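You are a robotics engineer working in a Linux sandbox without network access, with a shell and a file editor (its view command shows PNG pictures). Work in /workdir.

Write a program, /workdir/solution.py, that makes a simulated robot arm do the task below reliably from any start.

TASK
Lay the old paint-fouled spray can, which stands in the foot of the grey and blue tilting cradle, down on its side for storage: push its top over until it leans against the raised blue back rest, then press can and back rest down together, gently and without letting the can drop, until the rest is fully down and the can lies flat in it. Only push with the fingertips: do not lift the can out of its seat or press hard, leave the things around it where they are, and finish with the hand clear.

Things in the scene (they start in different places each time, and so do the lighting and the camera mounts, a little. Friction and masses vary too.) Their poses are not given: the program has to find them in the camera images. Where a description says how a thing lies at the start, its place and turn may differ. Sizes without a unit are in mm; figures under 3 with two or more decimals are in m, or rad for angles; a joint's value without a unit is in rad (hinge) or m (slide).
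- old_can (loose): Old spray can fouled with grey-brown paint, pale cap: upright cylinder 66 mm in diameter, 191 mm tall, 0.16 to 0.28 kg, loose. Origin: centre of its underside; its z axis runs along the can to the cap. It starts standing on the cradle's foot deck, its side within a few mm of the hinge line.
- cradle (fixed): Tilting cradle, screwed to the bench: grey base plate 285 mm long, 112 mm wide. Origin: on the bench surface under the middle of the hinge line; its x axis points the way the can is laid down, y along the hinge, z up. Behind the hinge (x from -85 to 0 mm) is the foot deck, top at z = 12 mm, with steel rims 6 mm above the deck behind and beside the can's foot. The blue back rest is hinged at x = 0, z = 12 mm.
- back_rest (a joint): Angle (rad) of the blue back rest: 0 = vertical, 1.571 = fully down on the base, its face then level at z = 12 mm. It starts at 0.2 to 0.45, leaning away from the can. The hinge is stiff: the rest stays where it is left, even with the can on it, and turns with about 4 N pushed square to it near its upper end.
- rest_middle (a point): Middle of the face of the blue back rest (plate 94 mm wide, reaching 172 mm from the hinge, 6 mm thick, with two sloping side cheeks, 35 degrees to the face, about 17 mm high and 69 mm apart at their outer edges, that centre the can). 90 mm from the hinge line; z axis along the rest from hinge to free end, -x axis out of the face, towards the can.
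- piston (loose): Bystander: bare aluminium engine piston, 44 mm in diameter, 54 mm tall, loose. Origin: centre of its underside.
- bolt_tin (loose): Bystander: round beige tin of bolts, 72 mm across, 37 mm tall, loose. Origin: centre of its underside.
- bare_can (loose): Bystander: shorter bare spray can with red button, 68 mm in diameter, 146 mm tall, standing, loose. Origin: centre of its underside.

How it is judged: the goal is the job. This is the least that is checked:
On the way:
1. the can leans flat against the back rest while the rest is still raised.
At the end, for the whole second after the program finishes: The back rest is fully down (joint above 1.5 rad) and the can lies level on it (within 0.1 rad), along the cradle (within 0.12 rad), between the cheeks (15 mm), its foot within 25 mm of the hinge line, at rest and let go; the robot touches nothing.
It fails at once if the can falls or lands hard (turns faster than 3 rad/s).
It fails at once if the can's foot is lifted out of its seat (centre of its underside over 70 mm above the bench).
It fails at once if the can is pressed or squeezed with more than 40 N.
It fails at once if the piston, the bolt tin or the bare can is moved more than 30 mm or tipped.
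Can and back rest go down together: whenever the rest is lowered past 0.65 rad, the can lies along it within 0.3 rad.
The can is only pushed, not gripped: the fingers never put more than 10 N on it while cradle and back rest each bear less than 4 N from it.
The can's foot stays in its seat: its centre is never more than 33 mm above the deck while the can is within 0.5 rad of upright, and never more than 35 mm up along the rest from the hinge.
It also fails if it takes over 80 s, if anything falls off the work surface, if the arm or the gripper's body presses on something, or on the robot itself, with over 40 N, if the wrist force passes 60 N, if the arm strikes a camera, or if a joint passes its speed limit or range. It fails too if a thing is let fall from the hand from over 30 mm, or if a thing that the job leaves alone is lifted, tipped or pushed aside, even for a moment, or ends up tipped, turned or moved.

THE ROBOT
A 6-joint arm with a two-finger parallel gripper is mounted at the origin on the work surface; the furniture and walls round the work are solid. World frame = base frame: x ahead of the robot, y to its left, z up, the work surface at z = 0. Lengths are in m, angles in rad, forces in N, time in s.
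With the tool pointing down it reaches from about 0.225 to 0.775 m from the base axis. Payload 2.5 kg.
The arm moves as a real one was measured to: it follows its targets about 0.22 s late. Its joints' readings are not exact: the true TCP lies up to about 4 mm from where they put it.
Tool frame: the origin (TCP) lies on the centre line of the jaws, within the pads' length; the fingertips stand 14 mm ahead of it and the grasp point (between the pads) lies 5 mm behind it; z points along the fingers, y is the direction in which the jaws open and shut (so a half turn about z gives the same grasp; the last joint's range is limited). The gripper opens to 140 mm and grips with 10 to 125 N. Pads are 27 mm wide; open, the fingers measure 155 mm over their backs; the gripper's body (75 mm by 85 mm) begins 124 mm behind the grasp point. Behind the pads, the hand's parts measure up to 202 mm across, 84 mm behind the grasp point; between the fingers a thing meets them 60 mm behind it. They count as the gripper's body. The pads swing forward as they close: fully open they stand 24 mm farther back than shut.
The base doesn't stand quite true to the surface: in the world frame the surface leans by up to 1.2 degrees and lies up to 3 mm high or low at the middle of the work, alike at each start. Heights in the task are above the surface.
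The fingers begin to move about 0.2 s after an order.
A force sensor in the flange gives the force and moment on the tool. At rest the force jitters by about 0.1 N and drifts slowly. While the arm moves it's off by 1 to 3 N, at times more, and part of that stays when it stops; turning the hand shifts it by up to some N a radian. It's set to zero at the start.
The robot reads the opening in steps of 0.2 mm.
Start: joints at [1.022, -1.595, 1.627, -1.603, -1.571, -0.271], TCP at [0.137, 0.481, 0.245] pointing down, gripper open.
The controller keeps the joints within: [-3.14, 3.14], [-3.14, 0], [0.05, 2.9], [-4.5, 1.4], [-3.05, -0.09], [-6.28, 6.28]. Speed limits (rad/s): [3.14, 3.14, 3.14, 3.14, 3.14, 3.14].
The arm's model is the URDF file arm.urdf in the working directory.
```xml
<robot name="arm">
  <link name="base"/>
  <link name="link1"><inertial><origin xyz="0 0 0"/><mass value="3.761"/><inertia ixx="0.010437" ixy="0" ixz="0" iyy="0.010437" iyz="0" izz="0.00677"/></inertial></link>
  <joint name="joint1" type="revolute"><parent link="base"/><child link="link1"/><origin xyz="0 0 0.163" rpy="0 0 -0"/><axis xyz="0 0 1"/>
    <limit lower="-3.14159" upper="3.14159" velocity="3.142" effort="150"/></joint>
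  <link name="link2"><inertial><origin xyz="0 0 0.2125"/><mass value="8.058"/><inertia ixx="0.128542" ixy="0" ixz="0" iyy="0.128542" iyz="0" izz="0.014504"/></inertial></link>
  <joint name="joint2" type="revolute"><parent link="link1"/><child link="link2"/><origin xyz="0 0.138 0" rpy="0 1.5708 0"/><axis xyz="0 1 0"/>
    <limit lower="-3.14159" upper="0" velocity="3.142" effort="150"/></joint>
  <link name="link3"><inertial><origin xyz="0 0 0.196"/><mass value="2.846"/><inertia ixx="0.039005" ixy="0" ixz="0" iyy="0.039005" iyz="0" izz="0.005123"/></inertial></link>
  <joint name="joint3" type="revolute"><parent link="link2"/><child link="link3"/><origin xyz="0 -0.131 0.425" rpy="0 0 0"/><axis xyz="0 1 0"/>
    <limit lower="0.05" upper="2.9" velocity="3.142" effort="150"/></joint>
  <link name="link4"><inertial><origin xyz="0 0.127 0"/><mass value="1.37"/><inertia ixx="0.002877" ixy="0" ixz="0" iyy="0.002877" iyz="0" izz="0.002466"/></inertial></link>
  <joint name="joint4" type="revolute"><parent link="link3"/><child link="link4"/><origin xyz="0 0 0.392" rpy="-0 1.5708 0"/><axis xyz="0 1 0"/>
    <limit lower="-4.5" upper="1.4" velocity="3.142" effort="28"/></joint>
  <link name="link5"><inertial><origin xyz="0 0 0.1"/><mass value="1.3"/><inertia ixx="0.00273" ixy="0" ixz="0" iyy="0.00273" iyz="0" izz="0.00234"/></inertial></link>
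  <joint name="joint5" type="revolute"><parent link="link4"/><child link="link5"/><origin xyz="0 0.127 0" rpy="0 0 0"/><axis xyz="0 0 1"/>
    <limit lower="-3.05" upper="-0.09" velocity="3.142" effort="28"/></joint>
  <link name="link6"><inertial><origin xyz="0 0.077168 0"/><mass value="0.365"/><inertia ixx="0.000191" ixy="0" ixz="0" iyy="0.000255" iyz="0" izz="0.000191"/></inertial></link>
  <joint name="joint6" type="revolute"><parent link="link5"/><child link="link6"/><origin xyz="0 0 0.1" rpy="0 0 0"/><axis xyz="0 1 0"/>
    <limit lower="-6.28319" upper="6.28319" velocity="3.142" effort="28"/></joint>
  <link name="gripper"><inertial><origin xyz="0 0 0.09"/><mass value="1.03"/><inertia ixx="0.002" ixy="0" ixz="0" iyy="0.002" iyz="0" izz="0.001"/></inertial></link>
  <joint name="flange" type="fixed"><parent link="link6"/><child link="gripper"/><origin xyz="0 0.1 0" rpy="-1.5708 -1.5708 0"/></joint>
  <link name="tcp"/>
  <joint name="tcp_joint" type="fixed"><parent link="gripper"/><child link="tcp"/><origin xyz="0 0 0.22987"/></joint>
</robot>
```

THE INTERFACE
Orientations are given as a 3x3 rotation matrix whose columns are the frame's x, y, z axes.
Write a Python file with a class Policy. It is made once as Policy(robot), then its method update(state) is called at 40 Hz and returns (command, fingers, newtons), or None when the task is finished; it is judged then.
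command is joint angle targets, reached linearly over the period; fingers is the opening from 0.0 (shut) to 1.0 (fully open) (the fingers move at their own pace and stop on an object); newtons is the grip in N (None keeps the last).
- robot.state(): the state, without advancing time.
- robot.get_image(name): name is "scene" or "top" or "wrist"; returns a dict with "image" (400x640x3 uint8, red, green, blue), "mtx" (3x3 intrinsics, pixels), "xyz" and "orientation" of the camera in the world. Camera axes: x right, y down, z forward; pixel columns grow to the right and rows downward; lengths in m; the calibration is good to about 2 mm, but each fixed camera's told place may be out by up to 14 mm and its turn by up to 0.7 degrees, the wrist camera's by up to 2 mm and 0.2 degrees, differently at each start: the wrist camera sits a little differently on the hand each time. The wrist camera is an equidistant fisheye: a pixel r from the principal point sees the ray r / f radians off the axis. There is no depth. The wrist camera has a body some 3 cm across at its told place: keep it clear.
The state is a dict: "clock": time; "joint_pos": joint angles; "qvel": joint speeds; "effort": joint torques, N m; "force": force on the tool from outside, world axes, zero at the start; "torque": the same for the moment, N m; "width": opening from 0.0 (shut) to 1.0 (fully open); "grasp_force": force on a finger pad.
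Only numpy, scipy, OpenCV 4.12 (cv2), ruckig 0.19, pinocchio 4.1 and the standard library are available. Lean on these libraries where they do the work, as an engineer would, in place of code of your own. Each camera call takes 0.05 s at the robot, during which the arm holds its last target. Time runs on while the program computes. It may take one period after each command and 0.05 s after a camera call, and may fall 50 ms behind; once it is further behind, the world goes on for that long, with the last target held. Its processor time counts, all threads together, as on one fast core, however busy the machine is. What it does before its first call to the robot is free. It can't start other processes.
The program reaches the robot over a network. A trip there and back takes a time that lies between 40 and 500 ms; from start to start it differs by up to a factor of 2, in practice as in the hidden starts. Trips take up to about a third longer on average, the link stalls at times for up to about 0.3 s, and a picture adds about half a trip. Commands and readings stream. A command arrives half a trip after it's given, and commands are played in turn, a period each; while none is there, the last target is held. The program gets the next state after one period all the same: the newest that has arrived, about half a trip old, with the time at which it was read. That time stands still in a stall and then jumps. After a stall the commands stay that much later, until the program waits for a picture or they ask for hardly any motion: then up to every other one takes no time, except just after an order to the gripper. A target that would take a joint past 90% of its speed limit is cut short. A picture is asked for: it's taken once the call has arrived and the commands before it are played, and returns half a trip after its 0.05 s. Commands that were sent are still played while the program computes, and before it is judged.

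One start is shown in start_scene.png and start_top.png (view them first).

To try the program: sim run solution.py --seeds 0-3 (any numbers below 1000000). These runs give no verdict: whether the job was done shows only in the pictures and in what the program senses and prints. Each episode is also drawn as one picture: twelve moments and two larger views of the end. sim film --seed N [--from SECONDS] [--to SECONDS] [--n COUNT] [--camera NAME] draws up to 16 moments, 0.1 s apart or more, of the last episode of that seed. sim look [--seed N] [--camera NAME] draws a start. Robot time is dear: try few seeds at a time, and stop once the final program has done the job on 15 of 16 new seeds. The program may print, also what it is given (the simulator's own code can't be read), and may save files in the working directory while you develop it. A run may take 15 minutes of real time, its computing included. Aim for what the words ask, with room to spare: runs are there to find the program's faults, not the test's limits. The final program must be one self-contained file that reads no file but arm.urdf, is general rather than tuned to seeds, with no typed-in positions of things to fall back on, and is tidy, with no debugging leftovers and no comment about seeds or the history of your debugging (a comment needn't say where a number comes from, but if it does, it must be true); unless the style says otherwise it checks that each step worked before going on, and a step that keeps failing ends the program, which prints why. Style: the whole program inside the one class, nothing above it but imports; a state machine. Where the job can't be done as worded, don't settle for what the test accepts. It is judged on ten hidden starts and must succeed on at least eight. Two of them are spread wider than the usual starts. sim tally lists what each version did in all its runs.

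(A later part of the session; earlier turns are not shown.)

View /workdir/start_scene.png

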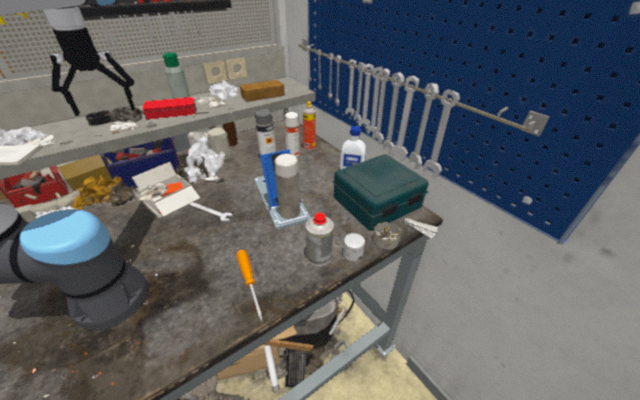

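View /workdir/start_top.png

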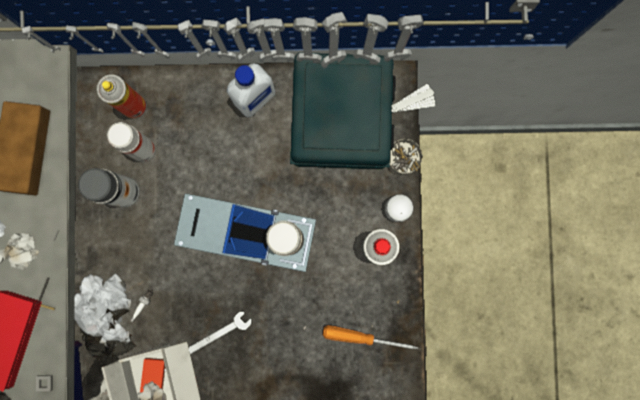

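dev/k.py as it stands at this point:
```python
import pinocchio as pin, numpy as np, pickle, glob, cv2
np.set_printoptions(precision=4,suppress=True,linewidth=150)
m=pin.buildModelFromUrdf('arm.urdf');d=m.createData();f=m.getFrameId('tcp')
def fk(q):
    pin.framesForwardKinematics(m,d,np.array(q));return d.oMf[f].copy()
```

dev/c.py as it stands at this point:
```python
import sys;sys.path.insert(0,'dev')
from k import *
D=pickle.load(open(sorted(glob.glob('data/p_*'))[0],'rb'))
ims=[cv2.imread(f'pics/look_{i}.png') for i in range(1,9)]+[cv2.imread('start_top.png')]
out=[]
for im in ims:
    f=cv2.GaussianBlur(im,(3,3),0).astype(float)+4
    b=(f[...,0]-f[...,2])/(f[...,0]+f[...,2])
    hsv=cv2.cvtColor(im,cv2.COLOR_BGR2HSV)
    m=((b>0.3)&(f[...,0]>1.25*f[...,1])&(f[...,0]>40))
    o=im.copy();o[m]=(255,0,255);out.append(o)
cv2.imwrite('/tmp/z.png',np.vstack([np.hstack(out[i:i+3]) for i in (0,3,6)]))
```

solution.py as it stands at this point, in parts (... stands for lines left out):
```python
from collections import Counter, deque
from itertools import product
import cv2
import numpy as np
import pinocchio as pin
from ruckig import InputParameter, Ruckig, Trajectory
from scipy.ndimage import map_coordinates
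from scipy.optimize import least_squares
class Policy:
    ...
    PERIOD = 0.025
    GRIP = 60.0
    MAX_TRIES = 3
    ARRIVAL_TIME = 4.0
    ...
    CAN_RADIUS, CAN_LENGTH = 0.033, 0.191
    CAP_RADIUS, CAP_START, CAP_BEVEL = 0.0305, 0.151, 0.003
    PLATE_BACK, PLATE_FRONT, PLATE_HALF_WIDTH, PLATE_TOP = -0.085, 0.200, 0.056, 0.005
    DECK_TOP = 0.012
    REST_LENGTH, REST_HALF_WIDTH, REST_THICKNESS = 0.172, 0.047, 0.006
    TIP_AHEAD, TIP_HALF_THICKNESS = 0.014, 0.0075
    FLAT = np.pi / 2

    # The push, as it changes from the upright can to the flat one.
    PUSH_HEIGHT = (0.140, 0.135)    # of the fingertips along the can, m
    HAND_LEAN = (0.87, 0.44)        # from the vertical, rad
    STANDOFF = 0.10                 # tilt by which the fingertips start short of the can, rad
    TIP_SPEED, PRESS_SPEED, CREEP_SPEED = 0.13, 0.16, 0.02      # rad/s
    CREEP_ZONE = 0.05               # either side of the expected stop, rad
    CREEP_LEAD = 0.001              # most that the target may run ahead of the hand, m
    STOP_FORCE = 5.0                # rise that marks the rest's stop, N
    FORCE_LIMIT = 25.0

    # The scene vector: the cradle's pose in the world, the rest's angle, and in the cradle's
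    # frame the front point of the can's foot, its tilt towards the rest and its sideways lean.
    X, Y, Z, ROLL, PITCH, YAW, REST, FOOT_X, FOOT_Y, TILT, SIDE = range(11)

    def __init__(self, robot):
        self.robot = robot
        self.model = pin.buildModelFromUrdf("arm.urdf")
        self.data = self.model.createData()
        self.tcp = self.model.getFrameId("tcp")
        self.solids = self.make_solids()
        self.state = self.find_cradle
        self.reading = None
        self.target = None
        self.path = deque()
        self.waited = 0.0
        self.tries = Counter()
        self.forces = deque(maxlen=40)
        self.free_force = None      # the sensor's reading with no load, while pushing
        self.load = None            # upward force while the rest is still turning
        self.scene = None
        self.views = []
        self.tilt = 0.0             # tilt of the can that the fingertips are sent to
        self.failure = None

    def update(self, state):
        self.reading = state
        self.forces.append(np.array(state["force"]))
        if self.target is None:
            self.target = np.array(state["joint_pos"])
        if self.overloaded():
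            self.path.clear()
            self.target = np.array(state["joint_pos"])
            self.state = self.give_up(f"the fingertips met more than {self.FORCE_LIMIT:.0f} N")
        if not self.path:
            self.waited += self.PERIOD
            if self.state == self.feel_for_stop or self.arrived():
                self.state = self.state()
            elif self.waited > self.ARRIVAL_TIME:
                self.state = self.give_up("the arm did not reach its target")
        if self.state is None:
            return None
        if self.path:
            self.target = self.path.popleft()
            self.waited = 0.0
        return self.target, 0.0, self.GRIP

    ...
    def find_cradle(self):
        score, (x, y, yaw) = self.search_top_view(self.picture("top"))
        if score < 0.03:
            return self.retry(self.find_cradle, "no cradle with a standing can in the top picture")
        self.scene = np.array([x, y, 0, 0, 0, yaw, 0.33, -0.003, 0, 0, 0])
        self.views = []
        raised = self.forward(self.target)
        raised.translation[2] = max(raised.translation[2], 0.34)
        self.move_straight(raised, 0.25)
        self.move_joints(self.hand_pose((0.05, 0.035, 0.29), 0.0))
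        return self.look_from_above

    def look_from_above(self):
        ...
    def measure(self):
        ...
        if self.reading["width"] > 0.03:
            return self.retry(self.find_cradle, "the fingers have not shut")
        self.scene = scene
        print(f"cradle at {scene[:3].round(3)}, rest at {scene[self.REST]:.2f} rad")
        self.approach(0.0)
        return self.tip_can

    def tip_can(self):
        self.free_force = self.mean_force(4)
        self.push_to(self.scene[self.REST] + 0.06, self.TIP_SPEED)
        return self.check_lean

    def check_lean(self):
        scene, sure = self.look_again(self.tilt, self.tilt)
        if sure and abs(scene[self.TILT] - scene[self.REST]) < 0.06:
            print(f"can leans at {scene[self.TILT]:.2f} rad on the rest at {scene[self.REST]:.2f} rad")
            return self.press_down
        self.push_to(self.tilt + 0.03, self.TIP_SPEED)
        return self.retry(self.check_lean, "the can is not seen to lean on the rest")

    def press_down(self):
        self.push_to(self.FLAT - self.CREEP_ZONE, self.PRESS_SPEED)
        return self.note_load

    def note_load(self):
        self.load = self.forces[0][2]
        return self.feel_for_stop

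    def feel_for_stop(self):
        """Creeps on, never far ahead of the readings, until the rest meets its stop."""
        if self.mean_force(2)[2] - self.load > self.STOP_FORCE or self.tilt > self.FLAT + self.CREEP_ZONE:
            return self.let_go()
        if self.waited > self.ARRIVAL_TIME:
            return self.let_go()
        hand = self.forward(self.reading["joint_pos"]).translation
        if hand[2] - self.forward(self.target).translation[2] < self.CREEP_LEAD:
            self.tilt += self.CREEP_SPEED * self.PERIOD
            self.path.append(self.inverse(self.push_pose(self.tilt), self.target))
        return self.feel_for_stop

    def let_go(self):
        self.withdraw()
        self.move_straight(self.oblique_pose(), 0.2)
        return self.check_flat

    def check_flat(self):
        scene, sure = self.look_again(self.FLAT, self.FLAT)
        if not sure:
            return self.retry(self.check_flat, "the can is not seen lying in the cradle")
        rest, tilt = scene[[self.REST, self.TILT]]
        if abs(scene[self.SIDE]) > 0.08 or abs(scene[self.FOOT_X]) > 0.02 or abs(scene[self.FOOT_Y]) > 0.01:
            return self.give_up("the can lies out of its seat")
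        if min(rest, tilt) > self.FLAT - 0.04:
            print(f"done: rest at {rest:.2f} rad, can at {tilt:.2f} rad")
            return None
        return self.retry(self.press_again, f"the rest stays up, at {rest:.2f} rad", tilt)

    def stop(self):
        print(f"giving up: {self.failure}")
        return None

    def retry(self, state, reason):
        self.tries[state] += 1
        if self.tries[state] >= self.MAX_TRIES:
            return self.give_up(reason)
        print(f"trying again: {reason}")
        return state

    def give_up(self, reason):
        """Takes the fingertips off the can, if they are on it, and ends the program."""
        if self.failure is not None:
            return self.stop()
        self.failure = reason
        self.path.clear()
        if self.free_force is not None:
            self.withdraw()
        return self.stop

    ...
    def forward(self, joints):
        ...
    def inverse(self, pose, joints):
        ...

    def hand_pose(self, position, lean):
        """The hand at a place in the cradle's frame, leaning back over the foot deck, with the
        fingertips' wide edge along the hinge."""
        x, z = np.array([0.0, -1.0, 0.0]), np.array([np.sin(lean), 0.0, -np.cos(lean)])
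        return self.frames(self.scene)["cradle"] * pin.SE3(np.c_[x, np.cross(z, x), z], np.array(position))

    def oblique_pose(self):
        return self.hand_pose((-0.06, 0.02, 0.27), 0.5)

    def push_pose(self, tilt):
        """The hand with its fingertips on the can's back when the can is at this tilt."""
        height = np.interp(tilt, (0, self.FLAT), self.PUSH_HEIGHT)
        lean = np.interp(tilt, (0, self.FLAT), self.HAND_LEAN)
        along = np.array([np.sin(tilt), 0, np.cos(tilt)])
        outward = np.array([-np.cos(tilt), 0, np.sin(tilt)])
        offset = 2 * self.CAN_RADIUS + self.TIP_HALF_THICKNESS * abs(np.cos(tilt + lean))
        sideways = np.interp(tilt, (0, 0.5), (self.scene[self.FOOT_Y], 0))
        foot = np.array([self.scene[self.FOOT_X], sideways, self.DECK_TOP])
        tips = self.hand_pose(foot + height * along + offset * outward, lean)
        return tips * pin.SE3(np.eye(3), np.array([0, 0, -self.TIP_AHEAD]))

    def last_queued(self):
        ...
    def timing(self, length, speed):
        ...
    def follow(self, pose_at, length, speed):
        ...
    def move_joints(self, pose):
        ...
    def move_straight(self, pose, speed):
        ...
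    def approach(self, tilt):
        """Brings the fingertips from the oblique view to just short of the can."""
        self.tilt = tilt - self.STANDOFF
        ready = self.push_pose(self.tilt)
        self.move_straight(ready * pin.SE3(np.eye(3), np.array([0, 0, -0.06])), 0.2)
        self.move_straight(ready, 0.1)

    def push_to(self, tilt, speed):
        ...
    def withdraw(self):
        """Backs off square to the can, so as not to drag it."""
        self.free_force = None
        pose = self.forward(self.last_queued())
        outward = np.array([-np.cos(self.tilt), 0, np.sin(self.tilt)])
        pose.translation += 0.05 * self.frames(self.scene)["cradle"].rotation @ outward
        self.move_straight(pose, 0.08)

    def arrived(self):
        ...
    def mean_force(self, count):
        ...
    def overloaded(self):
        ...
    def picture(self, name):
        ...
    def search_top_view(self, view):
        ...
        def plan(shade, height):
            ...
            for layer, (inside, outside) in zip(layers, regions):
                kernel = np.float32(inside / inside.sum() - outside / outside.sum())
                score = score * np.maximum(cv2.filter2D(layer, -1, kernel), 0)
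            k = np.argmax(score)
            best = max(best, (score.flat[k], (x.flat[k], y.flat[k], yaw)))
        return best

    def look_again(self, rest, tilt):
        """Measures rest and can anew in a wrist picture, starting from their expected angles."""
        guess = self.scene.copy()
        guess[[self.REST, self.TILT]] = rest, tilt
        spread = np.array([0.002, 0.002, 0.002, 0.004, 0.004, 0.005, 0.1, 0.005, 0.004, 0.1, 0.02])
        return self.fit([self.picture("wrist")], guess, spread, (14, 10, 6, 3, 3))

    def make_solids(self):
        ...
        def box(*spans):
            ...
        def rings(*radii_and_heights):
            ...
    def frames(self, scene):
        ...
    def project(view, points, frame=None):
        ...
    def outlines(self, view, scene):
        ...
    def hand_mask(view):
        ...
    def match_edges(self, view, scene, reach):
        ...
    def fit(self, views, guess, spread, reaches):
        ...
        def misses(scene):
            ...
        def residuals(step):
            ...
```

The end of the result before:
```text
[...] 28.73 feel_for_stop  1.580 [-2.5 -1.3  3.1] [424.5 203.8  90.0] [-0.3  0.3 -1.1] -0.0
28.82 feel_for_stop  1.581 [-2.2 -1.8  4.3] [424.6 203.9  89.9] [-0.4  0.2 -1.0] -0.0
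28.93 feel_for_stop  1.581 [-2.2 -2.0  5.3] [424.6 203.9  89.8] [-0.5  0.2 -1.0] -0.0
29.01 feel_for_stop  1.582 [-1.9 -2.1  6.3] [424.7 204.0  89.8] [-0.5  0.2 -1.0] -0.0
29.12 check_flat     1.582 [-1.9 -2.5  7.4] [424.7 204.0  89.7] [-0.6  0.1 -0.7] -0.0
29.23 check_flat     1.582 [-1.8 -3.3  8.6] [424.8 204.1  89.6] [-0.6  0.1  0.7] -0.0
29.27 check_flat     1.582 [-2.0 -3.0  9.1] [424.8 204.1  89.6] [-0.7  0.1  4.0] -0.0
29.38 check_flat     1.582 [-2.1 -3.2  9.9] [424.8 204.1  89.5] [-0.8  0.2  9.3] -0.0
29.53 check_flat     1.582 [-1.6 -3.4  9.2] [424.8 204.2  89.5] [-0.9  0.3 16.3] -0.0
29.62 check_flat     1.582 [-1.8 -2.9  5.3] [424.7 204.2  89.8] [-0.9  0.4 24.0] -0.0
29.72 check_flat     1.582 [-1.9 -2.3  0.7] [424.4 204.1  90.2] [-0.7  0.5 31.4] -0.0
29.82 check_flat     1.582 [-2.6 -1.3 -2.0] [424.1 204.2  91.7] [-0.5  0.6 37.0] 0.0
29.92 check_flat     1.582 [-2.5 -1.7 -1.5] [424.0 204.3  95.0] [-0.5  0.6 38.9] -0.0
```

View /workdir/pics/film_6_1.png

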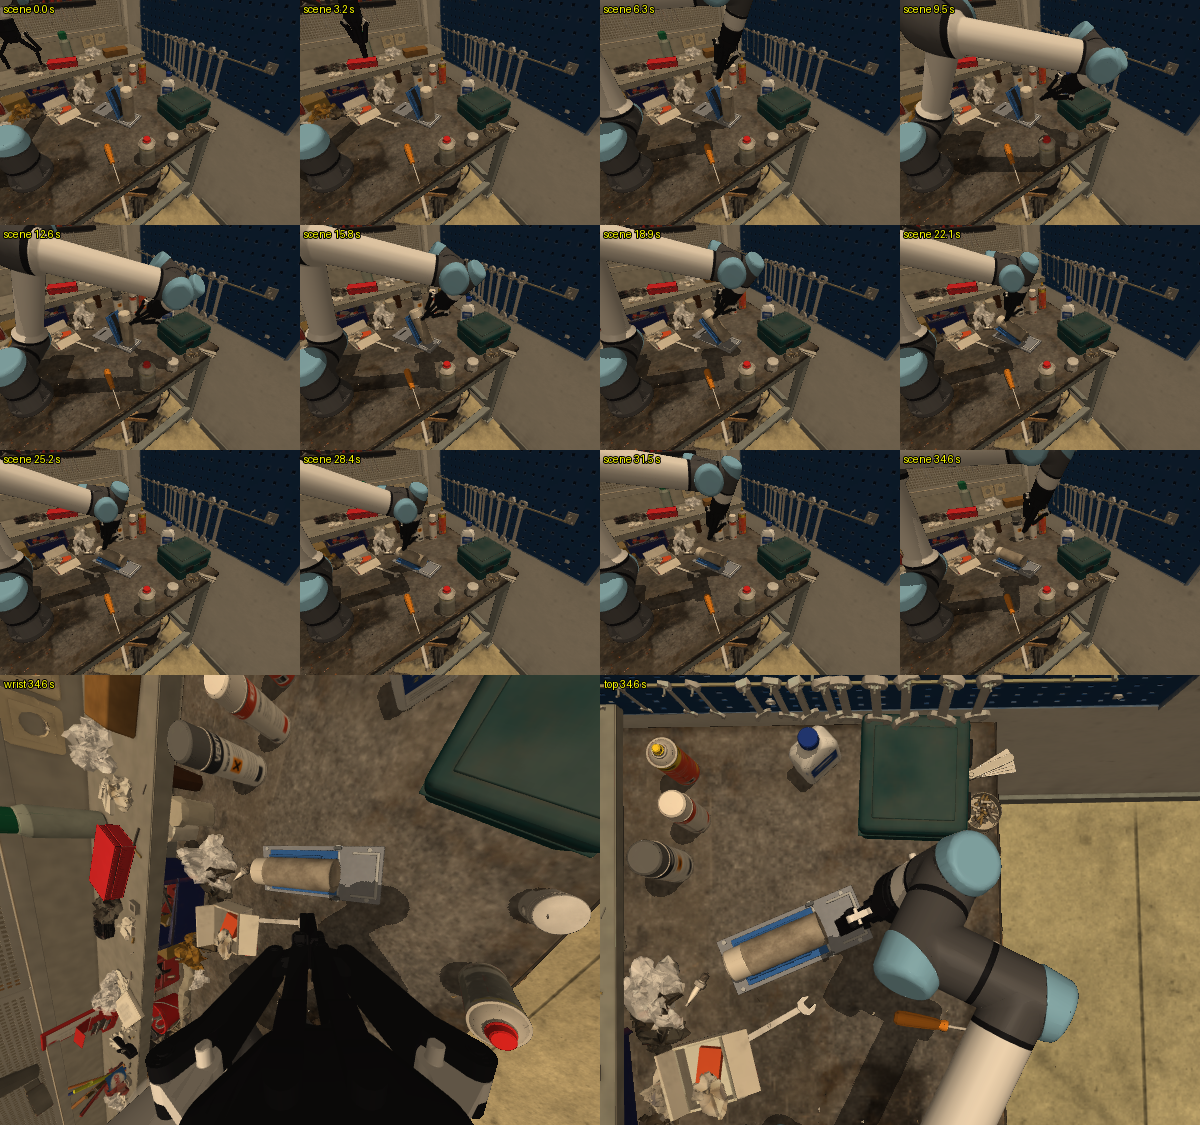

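```bash
cd /workdir; python3 - <<'E'
s=open('solution.py').read()
def rep(a,b):
    global s
    assert s.count(a)==1,a
    s=s.replace(a,b)
rep("HAND_LEAN = (0.87, 0.44) ","HAND_LEAN = (0.72, 0.40) ")
rep('''    CREEP_ZONE = 0.05               # either side of the expected stop, rad
    CREEP_LEAD = 0.001              # most that the target may run ahead of the hand, m
    STOP_FORCE = 5.0 ''','''    CREEP_ZONE = (-0.06, 0.09)      # about the expected stop, rad
    CREEP_LEAD = 0.001              # most that the target may run ahead of the hand, m
    STOP_FORCE = 4.0 ''')
rep("deque(maxlen=40)","deque(maxlen=100)")
rep('''            self.path.clear()
            self.target = np.array(state["joint_pos"])
            self.state = self.give_up(f"the fingertips met more than {self.FORCE_LIMIT:.0f} N")
''','''            print(f"letting go: the fingertips met more than {self.FORCE_LIMIT:.0f} N")
            self.path.clear()
            self.target = np.array(state["joint_pos"])
            self.state = self.let_go()
''')
rep('''self.move_joints(self.hand_pose((0.05, 0.035, 0.29), 0.0))''','''self.move_joints(self.overhead_pose())''')
rep('''    def oblique_pose(self):''','''    def overhead_pose(self):
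        return self.hand_pose((0.05, 0.035, 0.29), 0.0)

    def oblique_pose(self):''')
a=s.index("    def tip_can(self)"); b=s.index("    def stop(self)")
s=s[:a]+'''    def tip_can(self):
        self.free_force = self.mean_force(4)
        self.push_to(self.leaning_tilt(self.scene) + 0.035, self.TIP_SPEED)
        return self.check_lean

    def check_lean(self):
        scene, sure = self.look_again(self.tilt)
        if sure and abs(scene[self.TILT] - self.leaning_tilt(scene)) < 0.06:
            print(f"can leans at {scene[self.TILT]:.2f} rad on the rest at {scene[self.REST]:.2f} rad")
            return self.press_down
        return self.retry(self.tip_further, "the can is not seen to lean on the rest")

    def tip_further(self):
        self.push_to(self.tilt + 0.04, self.TIP_SPEED)
        return self.check_lean

    def press_down(self):
        if self.free_force is None:
            self.free_force = self.mean_force(4)
        self.push_to(self.FLAT + self.CREEP_ZONE[0], self.PRESS_SPEED)
        return self.note_load

    def note_load(self):
        """Sets the force that marks the stop, higher after a press that ended too soon."""
        turning = np.median(self.forces, axis=0)[2]
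        self.stop_force = turning + self.STOP_FORCE * (1 + self.tries[self.press_again])
        return self.feel_for_stop

    def feel_for_stop(self):
        """Creeps on, never far ahead of the readings, until the rest meets its stop."""
        if (self.mean_force(2)[2] > self.stop_force or self.tilt > self.FLAT + self.CREEP_ZONE[1]
                or self.waited > self.ARRIVAL_TIME):
            return self.let_go()
        hand = self.forward(self.reading["joint_pos"]).translation
        if hand[2] - self.forward(self.target).translation[2] < self.CREEP_LEAD:
            self.tilt += self.CREEP_SPEED * self.PERIOD
            self.path.append(self.inverse(self.push_pose(self.tilt), self.target))
        return self.feel_for_stop

    def let_go(self):
        self.withdraw()
        self.move_straight(self.oblique_pose(), 0.2)
        return self.check_flat

    def check_flat(self):
        scene, sure = self.look_again(min(self.tilt, self.FLAT))
        if not sure:
            return self.retry(self.change_view, "the can is not seen lying in the cradle")
        rest, tilt = scene[[self.REST, self.TILT]]
        if np.any(abs(scene[[self.FOOT_X, self.FOOT_Y, self.SIDE]]) > (0.02, 0.01, 0.08)):
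            return self.give_up("the can lies out of its seat")
        if min(rest, tilt) < self.FLAT - 0.04:
            self.tilt = tilt
            return self.retry(self.press_again, f"the rest is not down: it stands at {rest:.2f} rad")
        print(f"done: rest at {rest:.2f} rad, can at {tilt:.2f} rad")
        return None

    def change_view(self):
        self.move_straight(self.hand_pose((-0.04, 0.03 * self.tries[self.change_view] - 0.04, 0.24), 0.65), 0.2)
        return self.check_flat

    def press_again(self):
        self.approach(self.tilt)
        return self.press_down

'''+s[b:]
rep("self.load = None            # upward force while the rest is still turning","self.stop_force = None")
rep('''        """Backs off square to the can, so as not to drag it."""
        self.free_force = None
        pose = self.forward(self.last_queued())
        outward = np.array([-np.cos(self.tilt), 0, np.sin(self.tilt)])
        pose.translation += 0.05 * self.frames(self.scene)["cradle"].rotation @ outward
        self.move_straight(pose, 0.08)
''','''        self.free_force = None
        self.move_straight(self.backed_off(self.forward(self.last_queued()), 0.06), 0.1)
''')
rep("self.move_straight(ready * pin.SE3(np.eye(3), np.array([0, 0, -0.06])), 0.2)","self.move_straight(self.backed_off(ready, 0.06), 0.2)")
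rep("        return tips * pin.SE3(np.eye(3), np.array([0, 0, -self.TIP_AHEAD]))\n",'''        return self.backed_off(tips, self.TIP_AHEAD)

    @staticmethod
    def backed_off(pose, distance):
        return pose * pin.SE3(np.eye(3), np.array([0, 0, -distance]))

    def leaning_tilt(self, scene):
        """The can's tilt when it touches the rest, its foot being a little behind the hinge."""
        return scene[self.REST] - scene[self.FOOT_X] / self.REST_LENGTH
''')
rep('''    def look_again(self, rest, tilt):
        """Measures rest and can anew in a wrist picture, starting from their expected angles."""''','''    def look_again(self, tilt):
        """Measures rest and can anew in a wrist picture, expecting both near this tilt."""''')
rep("= rest, tilt\n        spread","= tilt\n        spread")
open('solution.py','w').write(s)
E
cat > dev/reach.py <<'E'
import sys;sys.path[:0]=['dev','.']
from k import *
from solution import Policy
import itertools
lo=np.array([-3.14,-3.14,.05,-4.5,-3.05,-6.28]);hi=np.array([3.14,0,2.9,1.4,-.09,6.28])
for x,y,yaw in itertools.product((.38,.5,.62),(-.08,.17),(50,90,130)):
    P=Policy(None); P.target=np.array([1.022,-1.595,1.627,-1.603,-1.571,-.271]); P.scene=np.array([x,y,0,0,0,np.radians(yaw),.3,-.003,0,0,0])
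    r=P.forward(P.target); r.translation[2]=.34; P.move_straight(r,.25); P.move_joints(P.overhead_pose()); n=len(P.path)
    P.move_straight(P.oblique_pose(),.2); P.approach(0); P.push_to(1.66,.16); P.let_go()
    Q=np.array(P.path); W=[];C=[];Z=[]
    for q in Q:
        T=fk(q); W.append([d.oMi[i].translation.copy() for i in (4,5,6)]); C.append(T.act(np.array([.084,-.009,-.21])));Z.append(T.translation[2])
    W=np.array(W)
    print(x,y,yaw,'margin',np.minimum(Q-lo,hi-Q).min(0).round(2),'v',(abs(np.diff(Q,axis=0)).max()*40).round(2),'wrist xmax %.2f ymin %.2f zmin %.2f cam xmax %.2f transit z %.2f'%(W[...,0].max(),W[...,1].min(),W[...,2].min(),np.array(C)[:,0].max(),min(Z[40:n])))
D=pickle.load(open(sorted(glob.glob('data/p_*'))[1],'rb'))
cv2.imwrite('/tmp/z.png',np.hstack([D['scene']['image'],D['top']['image']])[...,::-1])
E
python3 dev/reach.py; cat solution.py dev/tail.py > dev/run.py; sim run dev/run.py --seeds 2-5
```

```text
0.38 -0.08 50 margin [1.62 1.09 0.62 2.32 0.93 5.32] v 1.26 wrist xmax 0.40 ymin -0.35 zmin 0.38 cam xmax 0.48 transit z 0.29
0.38 -0.08 90 margin [2.05 1.17 0.67 2.48 1.11 5.09] v 0.81 wrist xmax 0.38 ymin -0.44 zmin 0.39 cam xmax 0.46 transit z 0.29
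0.38 -0.08 130 margin [2.12 1.02 0.71 2.29 1.36 4.83] v 0.83 wrist xmax 0.61 ymin -0.40 zmin 0.39 cam xmax 0.62 transit z 0.29
0.38 0.17 50 margin [1.73 0.61 0.45 2.01 0.8  5.35] v 1.97 wrist xmax 0.39 ymin -0.10 zmin 0.36 cam xmax 0.48 transit z 0.29
0.38 0.17 90 margin [2.12 1.19 0.69 2.34 0.92 5.36] v 1.12 wrist xmax 0.38 ymin -0.22 zmin 0.38 cam xmax 0.46 transit z 0.29
0.38 0.17 130 margin [2.12 1.23 0.74 2.46 1.12 5.09] v 0.79 wrist xmax 0.61 ymin -0.19 zmin 0.39 cam xmax 0.62 transit z 0.29
0.5 -0.08 50 margin [1.92 1.34 0.85 2.25 0.83 5.63] v 0.91 wrist xmax 0.51 ymin -0.35 zmin 0.37 cam xmax 0.60 transit z 0.29
0.5 -0.08 90 margin [2.12 1.14 0.94 2.47 1.04 5.23] v 0.8 wrist xmax 0.50 ymin -0.45 zmin 0.39 cam xmax 0.58 transit z 0.29
0.5 -0.08 130 margin [2.12 0.64 0.34 2.02 1.3  4.9 ] v 1.01 wrist xmax 0.73 ymin -0.41 zmin 0.39 cam xmax 0.74 transit z 0.29
0.5 0.17 50 margin [2.12 1.   0.5  2.05 0.76 5.4 ] v 1.05 wrist xmax 0.51 ymin -0.11 zmin 0.36 cam xmax 0.60 transit z 0.29
0.5 0.17 90 margin [2.12 1.4  0.97 2.36 0.87 5.53] v 0.83 wrist xmax 0.50 ymin -0.24 zmin 0.38 cam xmax 0.58 transit z 0.29
0.5 0.17 130 margin [2.12 0.94 0.89 2.32 1.1  5.14] v 0.79 wrist xmax 0.73 ymin -0.20 zmin 0.39 cam xmax 0.74 transit z 0.29
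0.62 -0.08 50 margin [2.12 1.17 1.03 2.3  0.78 5.83] v 0.79 wrist xmax 0.63 ymin -0.35 zmin 0.37 cam xmax 0.72 transit z 0.29
0.62 -0.08 90 margin [2.12 0.89 0.82 2.39 0.97 5.35] v 0.8 wrist xmax 0.62 ymin -0.46 zmin 0.39 cam xmax 0.70 transit z 0.29
0.62 -0.08 130 margin [ 2.12  0.31 -0.35  1.77  1.25  4.96] v 13.51 wrist xmax 0.79 ymin -0.38 zmin 0.39 cam xmax 0.80 transit z 0.29
0.62 0.17 50 margin [2.12 1.11 0.71 2.15 0.77 5.43] v 1.12 wrist xmax 0.63 ymin -0.15 zmin 0.36 cam xmax 0.72 transit z 0.29
0.62 0.17 90 margin [2.12 1.15 1.1  2.46 0.84 5.65] v 0.8 wrist xmax 0.62 ymin -0.25 zmin 0.38 cam xmax 0.70 transit z 0.29
0.62 0.17 130 margin [ 2.12 -0.3  -1.6   1.44  1.08  5.18] v 22.28 wrist xmax 0.82 ymin -0.19 zmin 0.39 cam xmax 0.83 transit z 0.29
seed 2: ran (37.47 s, 0.56 s of it while the program computed)
  peaks (forces smoothed over 0.04 s; joint_speed as a share of its limit): {'wrist_N': 9.05, 'joint_speed': 0.25}
  printed:
      top 0.191 [0.555 0.075 1.134]
      fit [ 0.543   0.0702 -0.0033 -0.0135  0.004   1.1313  0.2879 -0.0034 -0.0007  0.0002  0.0008] [0.67 0.95 0.8  0.93 0.99] True
    cradle at [ 0.543  0.07  -0.003], rest at 0.29 rad
      fit [ 0.5424  0.0709 -0.004  -0.0143  0.0032  1.1342  0.3312 -0.0031 -0.0003  0.3612 -0.0021] [0.94 0.98 1.   0.94 0.98] True
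    can leans at 0.36 rad on the rest at 0.33 rad
      fit [ 0.5428  0.0707 -0.0044 -0.0137  0.0042  1.1328  1.5773 -0.0042 -0.0002  1.5684 -0.0019] [0.52 1.   1.   0.91 0.98] True
    done: rest at 1.58 rad, can at 1.57 rad
      look_from_above@0.0 measure@4.6 tip_can@7.6 check_lean@11.4 press_down@16.0 note_load@16.6 feel_for_stop@25.2 check_flat@31.6 end@35.3
      data/r_218361623.pkl
seed 3: ran (36.31 s, 0.57 s of it while the program computed)
  peaks (forces smoothed over 0.04 s; joint_speed as a share of its limit): {'wrist_N': 10.39, 'joint_speed': 0.25}
  printed:
      top 0.106 [ 0.55  -0.005  1.484]
      fit [ 0.5509  0.0028 -0.0018 -0.0101  0.0043  1.453   0.4087 -0.0039 -0.0022 -0.0003 -0.0002] [0.63 1.   0.98 0.91 0.98] True
    cradle at [ 0.551  0.003 -0.002], rest at 0.41 rad
      fit [ 0.55    0.0034 -0.0019 -0.0112  0.0048  1.4557  0.4363 -0.0036 -0.0036  0.4629 -0.0203] [0.91 0.98 1.   0.92 0.98] True
    can leans at 0.46 rad on the rest at 0.44 rad
      fit [ 0.5501  0.0037 -0.0033 -0.0104  0.005   1.4559  1.578  -0.0052 -0.0003  1.5684 -0.0027] [0.49 1.   1.   0.9  0.98] True
    done: rest at 1.58 rad, can at 1.57 rad
      look_from_above@0.0 measure@4.7 tip_can@7.4 check_lean@10.9 press_down@16.5 note_load@17.1 feel_for_stop@24.7 check_flat@30.8 end@34.3
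      data/r_218361005.pkl
seed 4: ran (37.91 s, 0.62 s of it while the program computed)
  peaks (forces smoothed over 0.04 s; joint_speed as a share of its limit): {'wrist_N': 11.23, 'joint_speed': 0.25}
  printed:
      top 0.088 [ 0.48  -0.04   1.571]
      fit [ 0.487  -0.0512 -0.0036 -0.0077  0.0092  1.5509  0.2735 -0.0035 -0.0012 -0.0006  0.0004] [0.61 0.99 0.78 0.9  0.99] True
    cradle at [ 0.487 -0.051 -0.004], rest at 0.27 rad
      fit [ 0.486  -0.0495 -0.004  -0.009   0.0093  1.5539  0.2988 -0.0027 -0.001   0.3212 -0.0042] [0.87 0.95 1.   0.94 0.98] True
    can leans at 0.32 rad on the rest at 0.30 rad
      fit [ 0.4862 -0.0498 -0.0053 -0.0081  0.0094  1.5549  1.577  -0.0035  0.0001  1.5742 -0.0003] [0.55 1.   1.   0.9  0.98] True
    done: rest at 1.58 rad, can at 1.57 rad
      look_from_above@0.0 measure@5.3 tip_can@8.2 check_lean@12.0 press_down@16.4 note_load@17.1 feel_for_stop@25.9 check_flat@31.8 end@35.6
      data/r_218362315.pkl
seed 5: ran (36.46 s, 0.59 s of it while the program computed)
  peaks (forces smoothed over 0.04 s; joint_speed as a share of its limit): {'wrist_N': 9.51, 'joint_speed': 0.25}
  printed:
      top 0.132 [0.54  0.025 1.484]
      fit [ 0.5447  0.0252 -0.0031 -0.0097  0.0077  1.5049  0.2909 -0.0037  0.0018 -0.001   0.0001] [0.55 0.98 0.82 0.9  0.99] True
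    cradle at [ 0.545  0.025 -0.003], rest at 0.29 rad
      fit [ 0.5435  0.0265 -0.0033 -0.01    0.0077  1.5081  0.3163 -0.0027  0.0023  0.3355  0.016 ] [0.83 0.96 1.   0.94 0.98] True
    can leans at 0.34 rad on the rest at 0.32 rad
      fit [ 0.5439  0.0264 -0.005  -0.0099  0.0081  1.5085  1.5776 -0.0051 -0.0002  1.5704 -0.0019] [0.51 1.   1.   0.91 0.98] True
    done: rest at 1.58 rad, can at 1.57 rad
      look_from_above@0.0 measure@4.9 tip_can@7.7 check_lean@11.5 press_down@16.1 note_load@16.8 feel_for_stop@25.2 check_flat@30.7 end@34.3
      data/r_218360427.pkl
seed 2 drawn, picture: /workdir/pics/film_10_2.png
seed 3 drawn, picture: /workdir/pics/film_10_3.png
seed 4 drawn, picture: /workdir/pics/film_10_4.png
seed 5 drawn, picture: /workdir/pics/film_10_5.png
4 run
```

```bash
cd /workdir; cat > dev/wall.py <<'E'
import sys;sys.path[:0]=['dev','.']
from k import *
D=pickle.load(open(sorted(glob.glob('data/p_*'))[1],'rb'))
cv2.imwrite('/tmp/z.png',np.vstack([cv2.resize(D[n]['image'][:260],None,fx=2.5,fy=2.5,interpolation=cv2.INTER_CUBIC) for n in ('scene','top')])[...,::-1])
E
python3 dev/wall.py; for s in $(seq 100 129); do sim look --seed $s --camera top; done | awk '{print $2}' > /tmp/looks; cat > dev/dist.py <<'E'
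import sys;sys.path[:0]=['dev','.']
from k import *
from solution import Policy
D=pickle.load(open(sorted(glob.glob('data/p_*'))[1],'rb'))['top']
class R:
    def get_image(s,n): return dict(D,image=s.im)
r=R();P=Policy(r);out=[];th=[]
for f in open('/tmp/looks').read().split():
    r.im=cv2.imread(f)[...,::-1].copy(); v=P.picture('top'); s,p=P.search_top_view(v); out.append([s,p[0],p[1],np.degrees(p[2])])
    im=r.im[...,::-1].copy(); a=np.array([p[0],p[1],0]); b=a+.2*np.array([np.cos(p[2]),np.sin(p[2]),0])
    cv2.line(im,*[tuple(np.int32(P.project(v,k))) for k in (a,b)],(0,0,255),1); th.append(im[110:320,130:440])
out=np.array(out);print(out.min(0),out.max(0));print(np.sort(out[:,0]))
cv2.imwrite('/tmp/y.png',np.vstack([np.hstack(th[i:i+6]) for i in range(0,30,6)]))
E
python3 dev/dist.py
```

View /tmp/z.png

View /tmp/y.png

```text
[ 0.0431  0.455  -0.08   65.    ] [  0.1651   0.59     0.205  115.    ]
[0.0431 0.0503 0.0509 0.0574 0.0576 0.0582 0.0662 0.0744 0.0754 0.0792 0.0823 0.0869 0.0954 0.0969 0.0988 0.0993 0.1099 0.1102 0.1105 0.1129 0.1137
 0.1141 0.1243 0.1276 0.1472 0.1567 0.1571 0.159  0.1604 0.1651]
```

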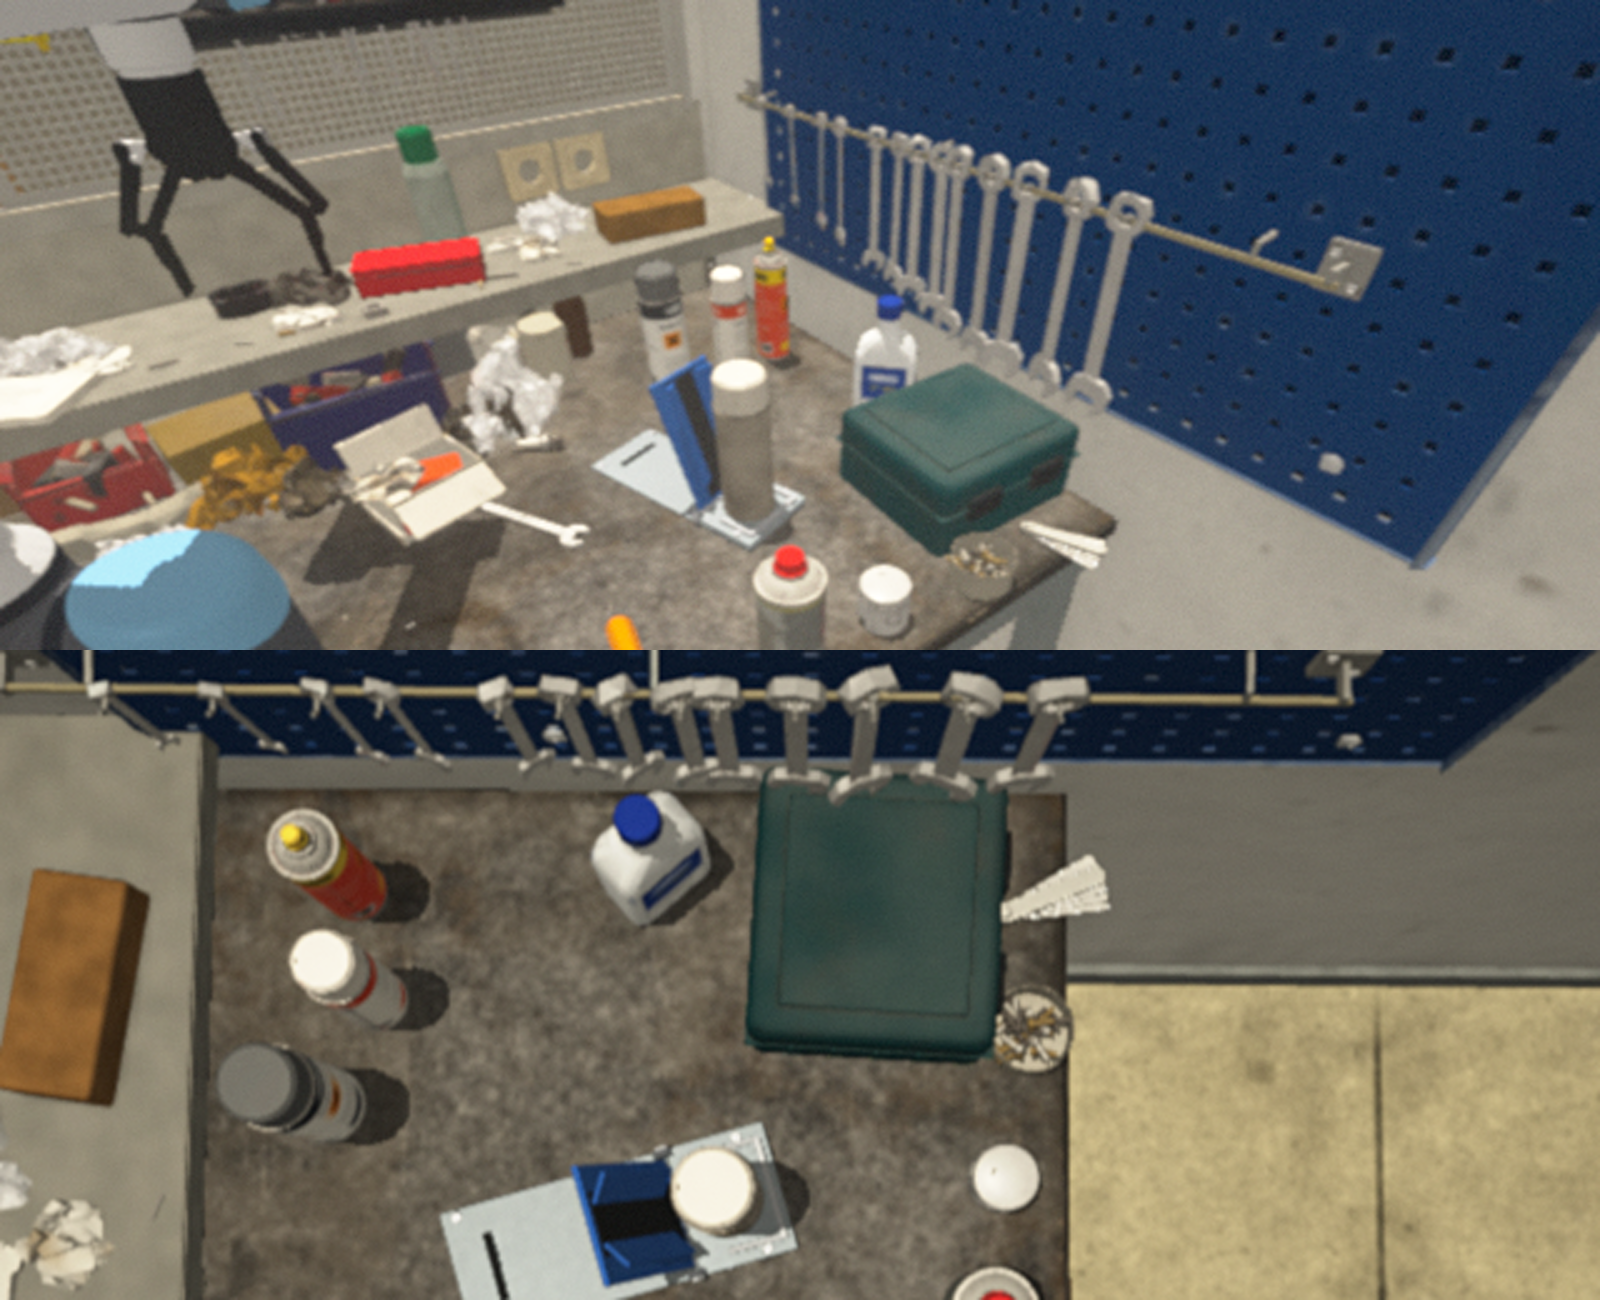

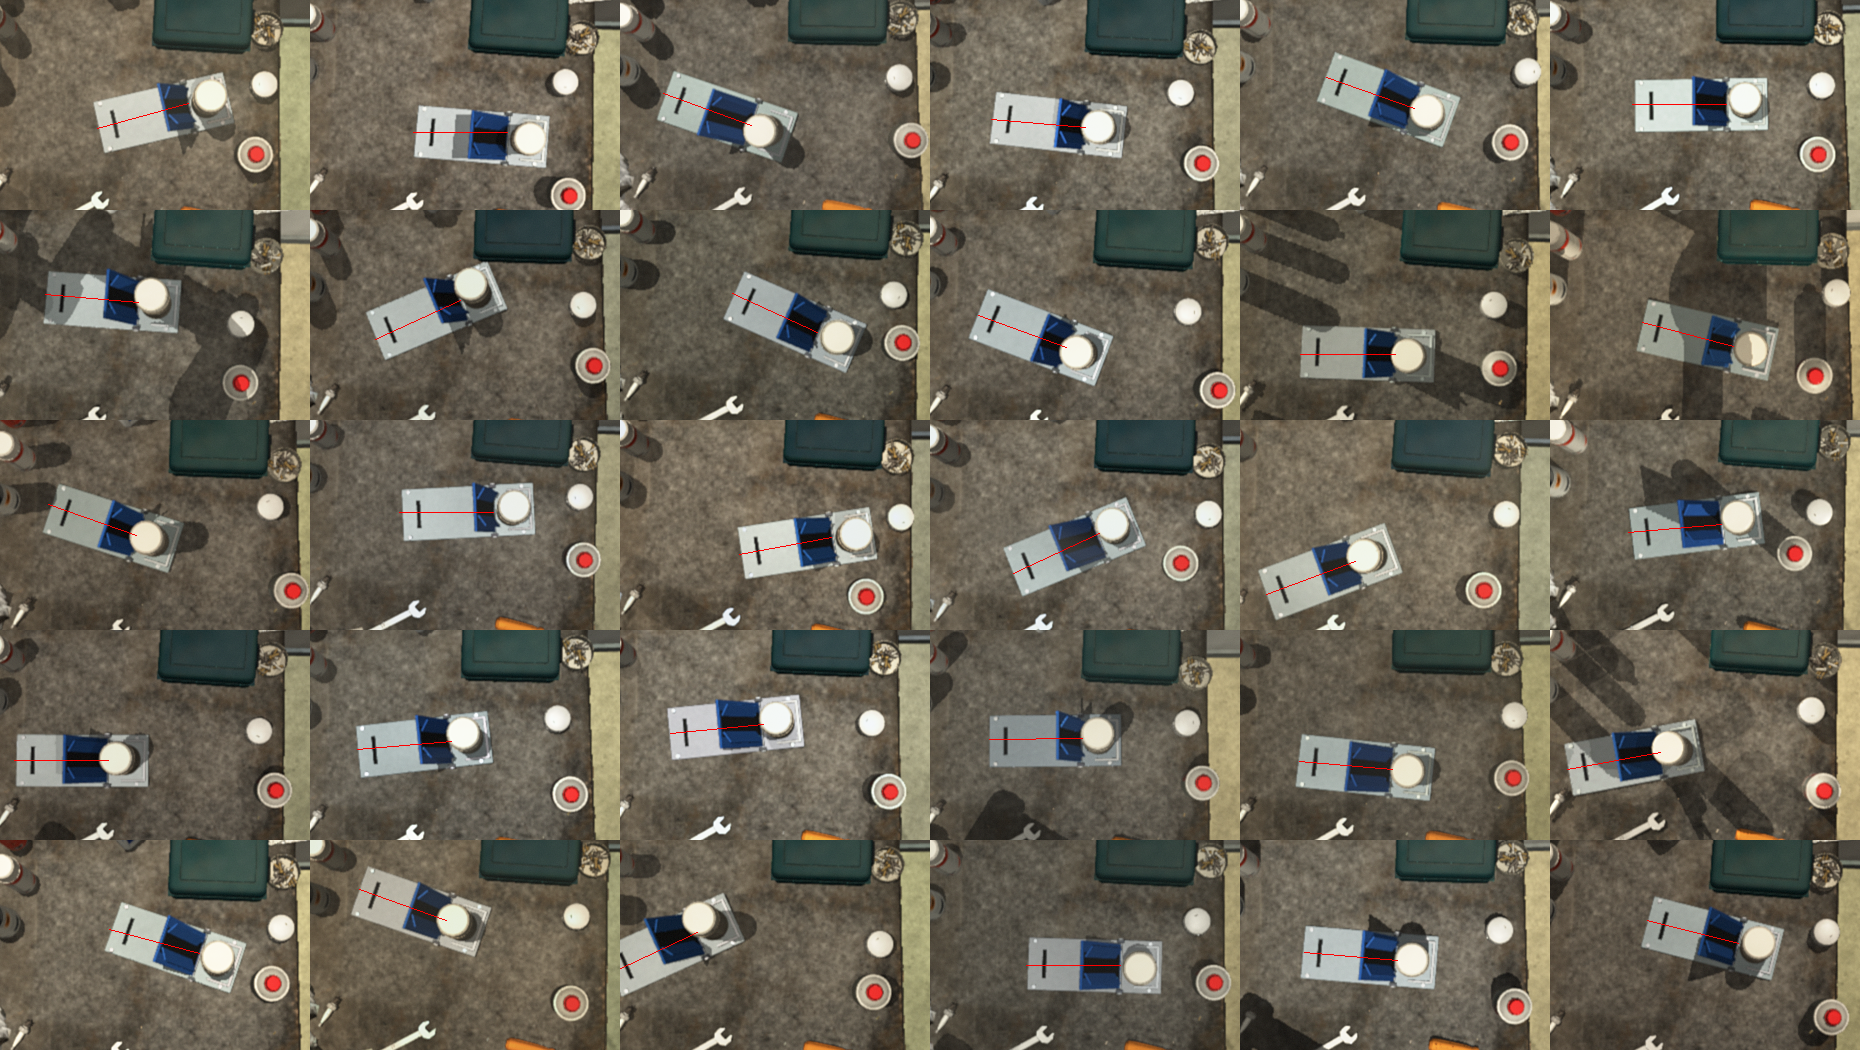

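```bash
cd /workdir; cat >> dev/wall.py <<'E'
def tri(a,b):
    A=0;B=0
    for n,u in (('scene',a),('top',b)):
        v=D[n];r=v['orientation']@np.linalg.solve(v['mtx'],[u[0]/2.5,u[1]/2.5,1]);r/=np.linalg.norm(r);M=np.eye(3)-np.outer(r,r);A=A+M;B=B+M@v['xyz']
    return np.linalg.solve(A,B)
for n,a,b in [('rail end',(1345,292),(1350,50)),('spanner',(1130,210),(1060,42)),('board corner',(1420,565),(1445,118)),('bottle',(890,300),(637,168)),('grey can',(655,270),(257,432)),('brick',(705,200),(145,248)),('box',(935,490),(990,385))]: print(n,tri(a,b))
E
python3 dev/wall.py
```

```text
rail end [ 0.8379 -0.3986  0.3533]
spanner [ 0.8348 -0.2025  0.3716]
board corner [ 0.8582 -0.5424  0.1425]
bottle [0.8053 0.0876 0.1872]
grey can [0.6036 0.3668 0.1952]
brick [0.7301 0.4282 0.2528]
box [ 0.6453 -0.179   0.1081]
```

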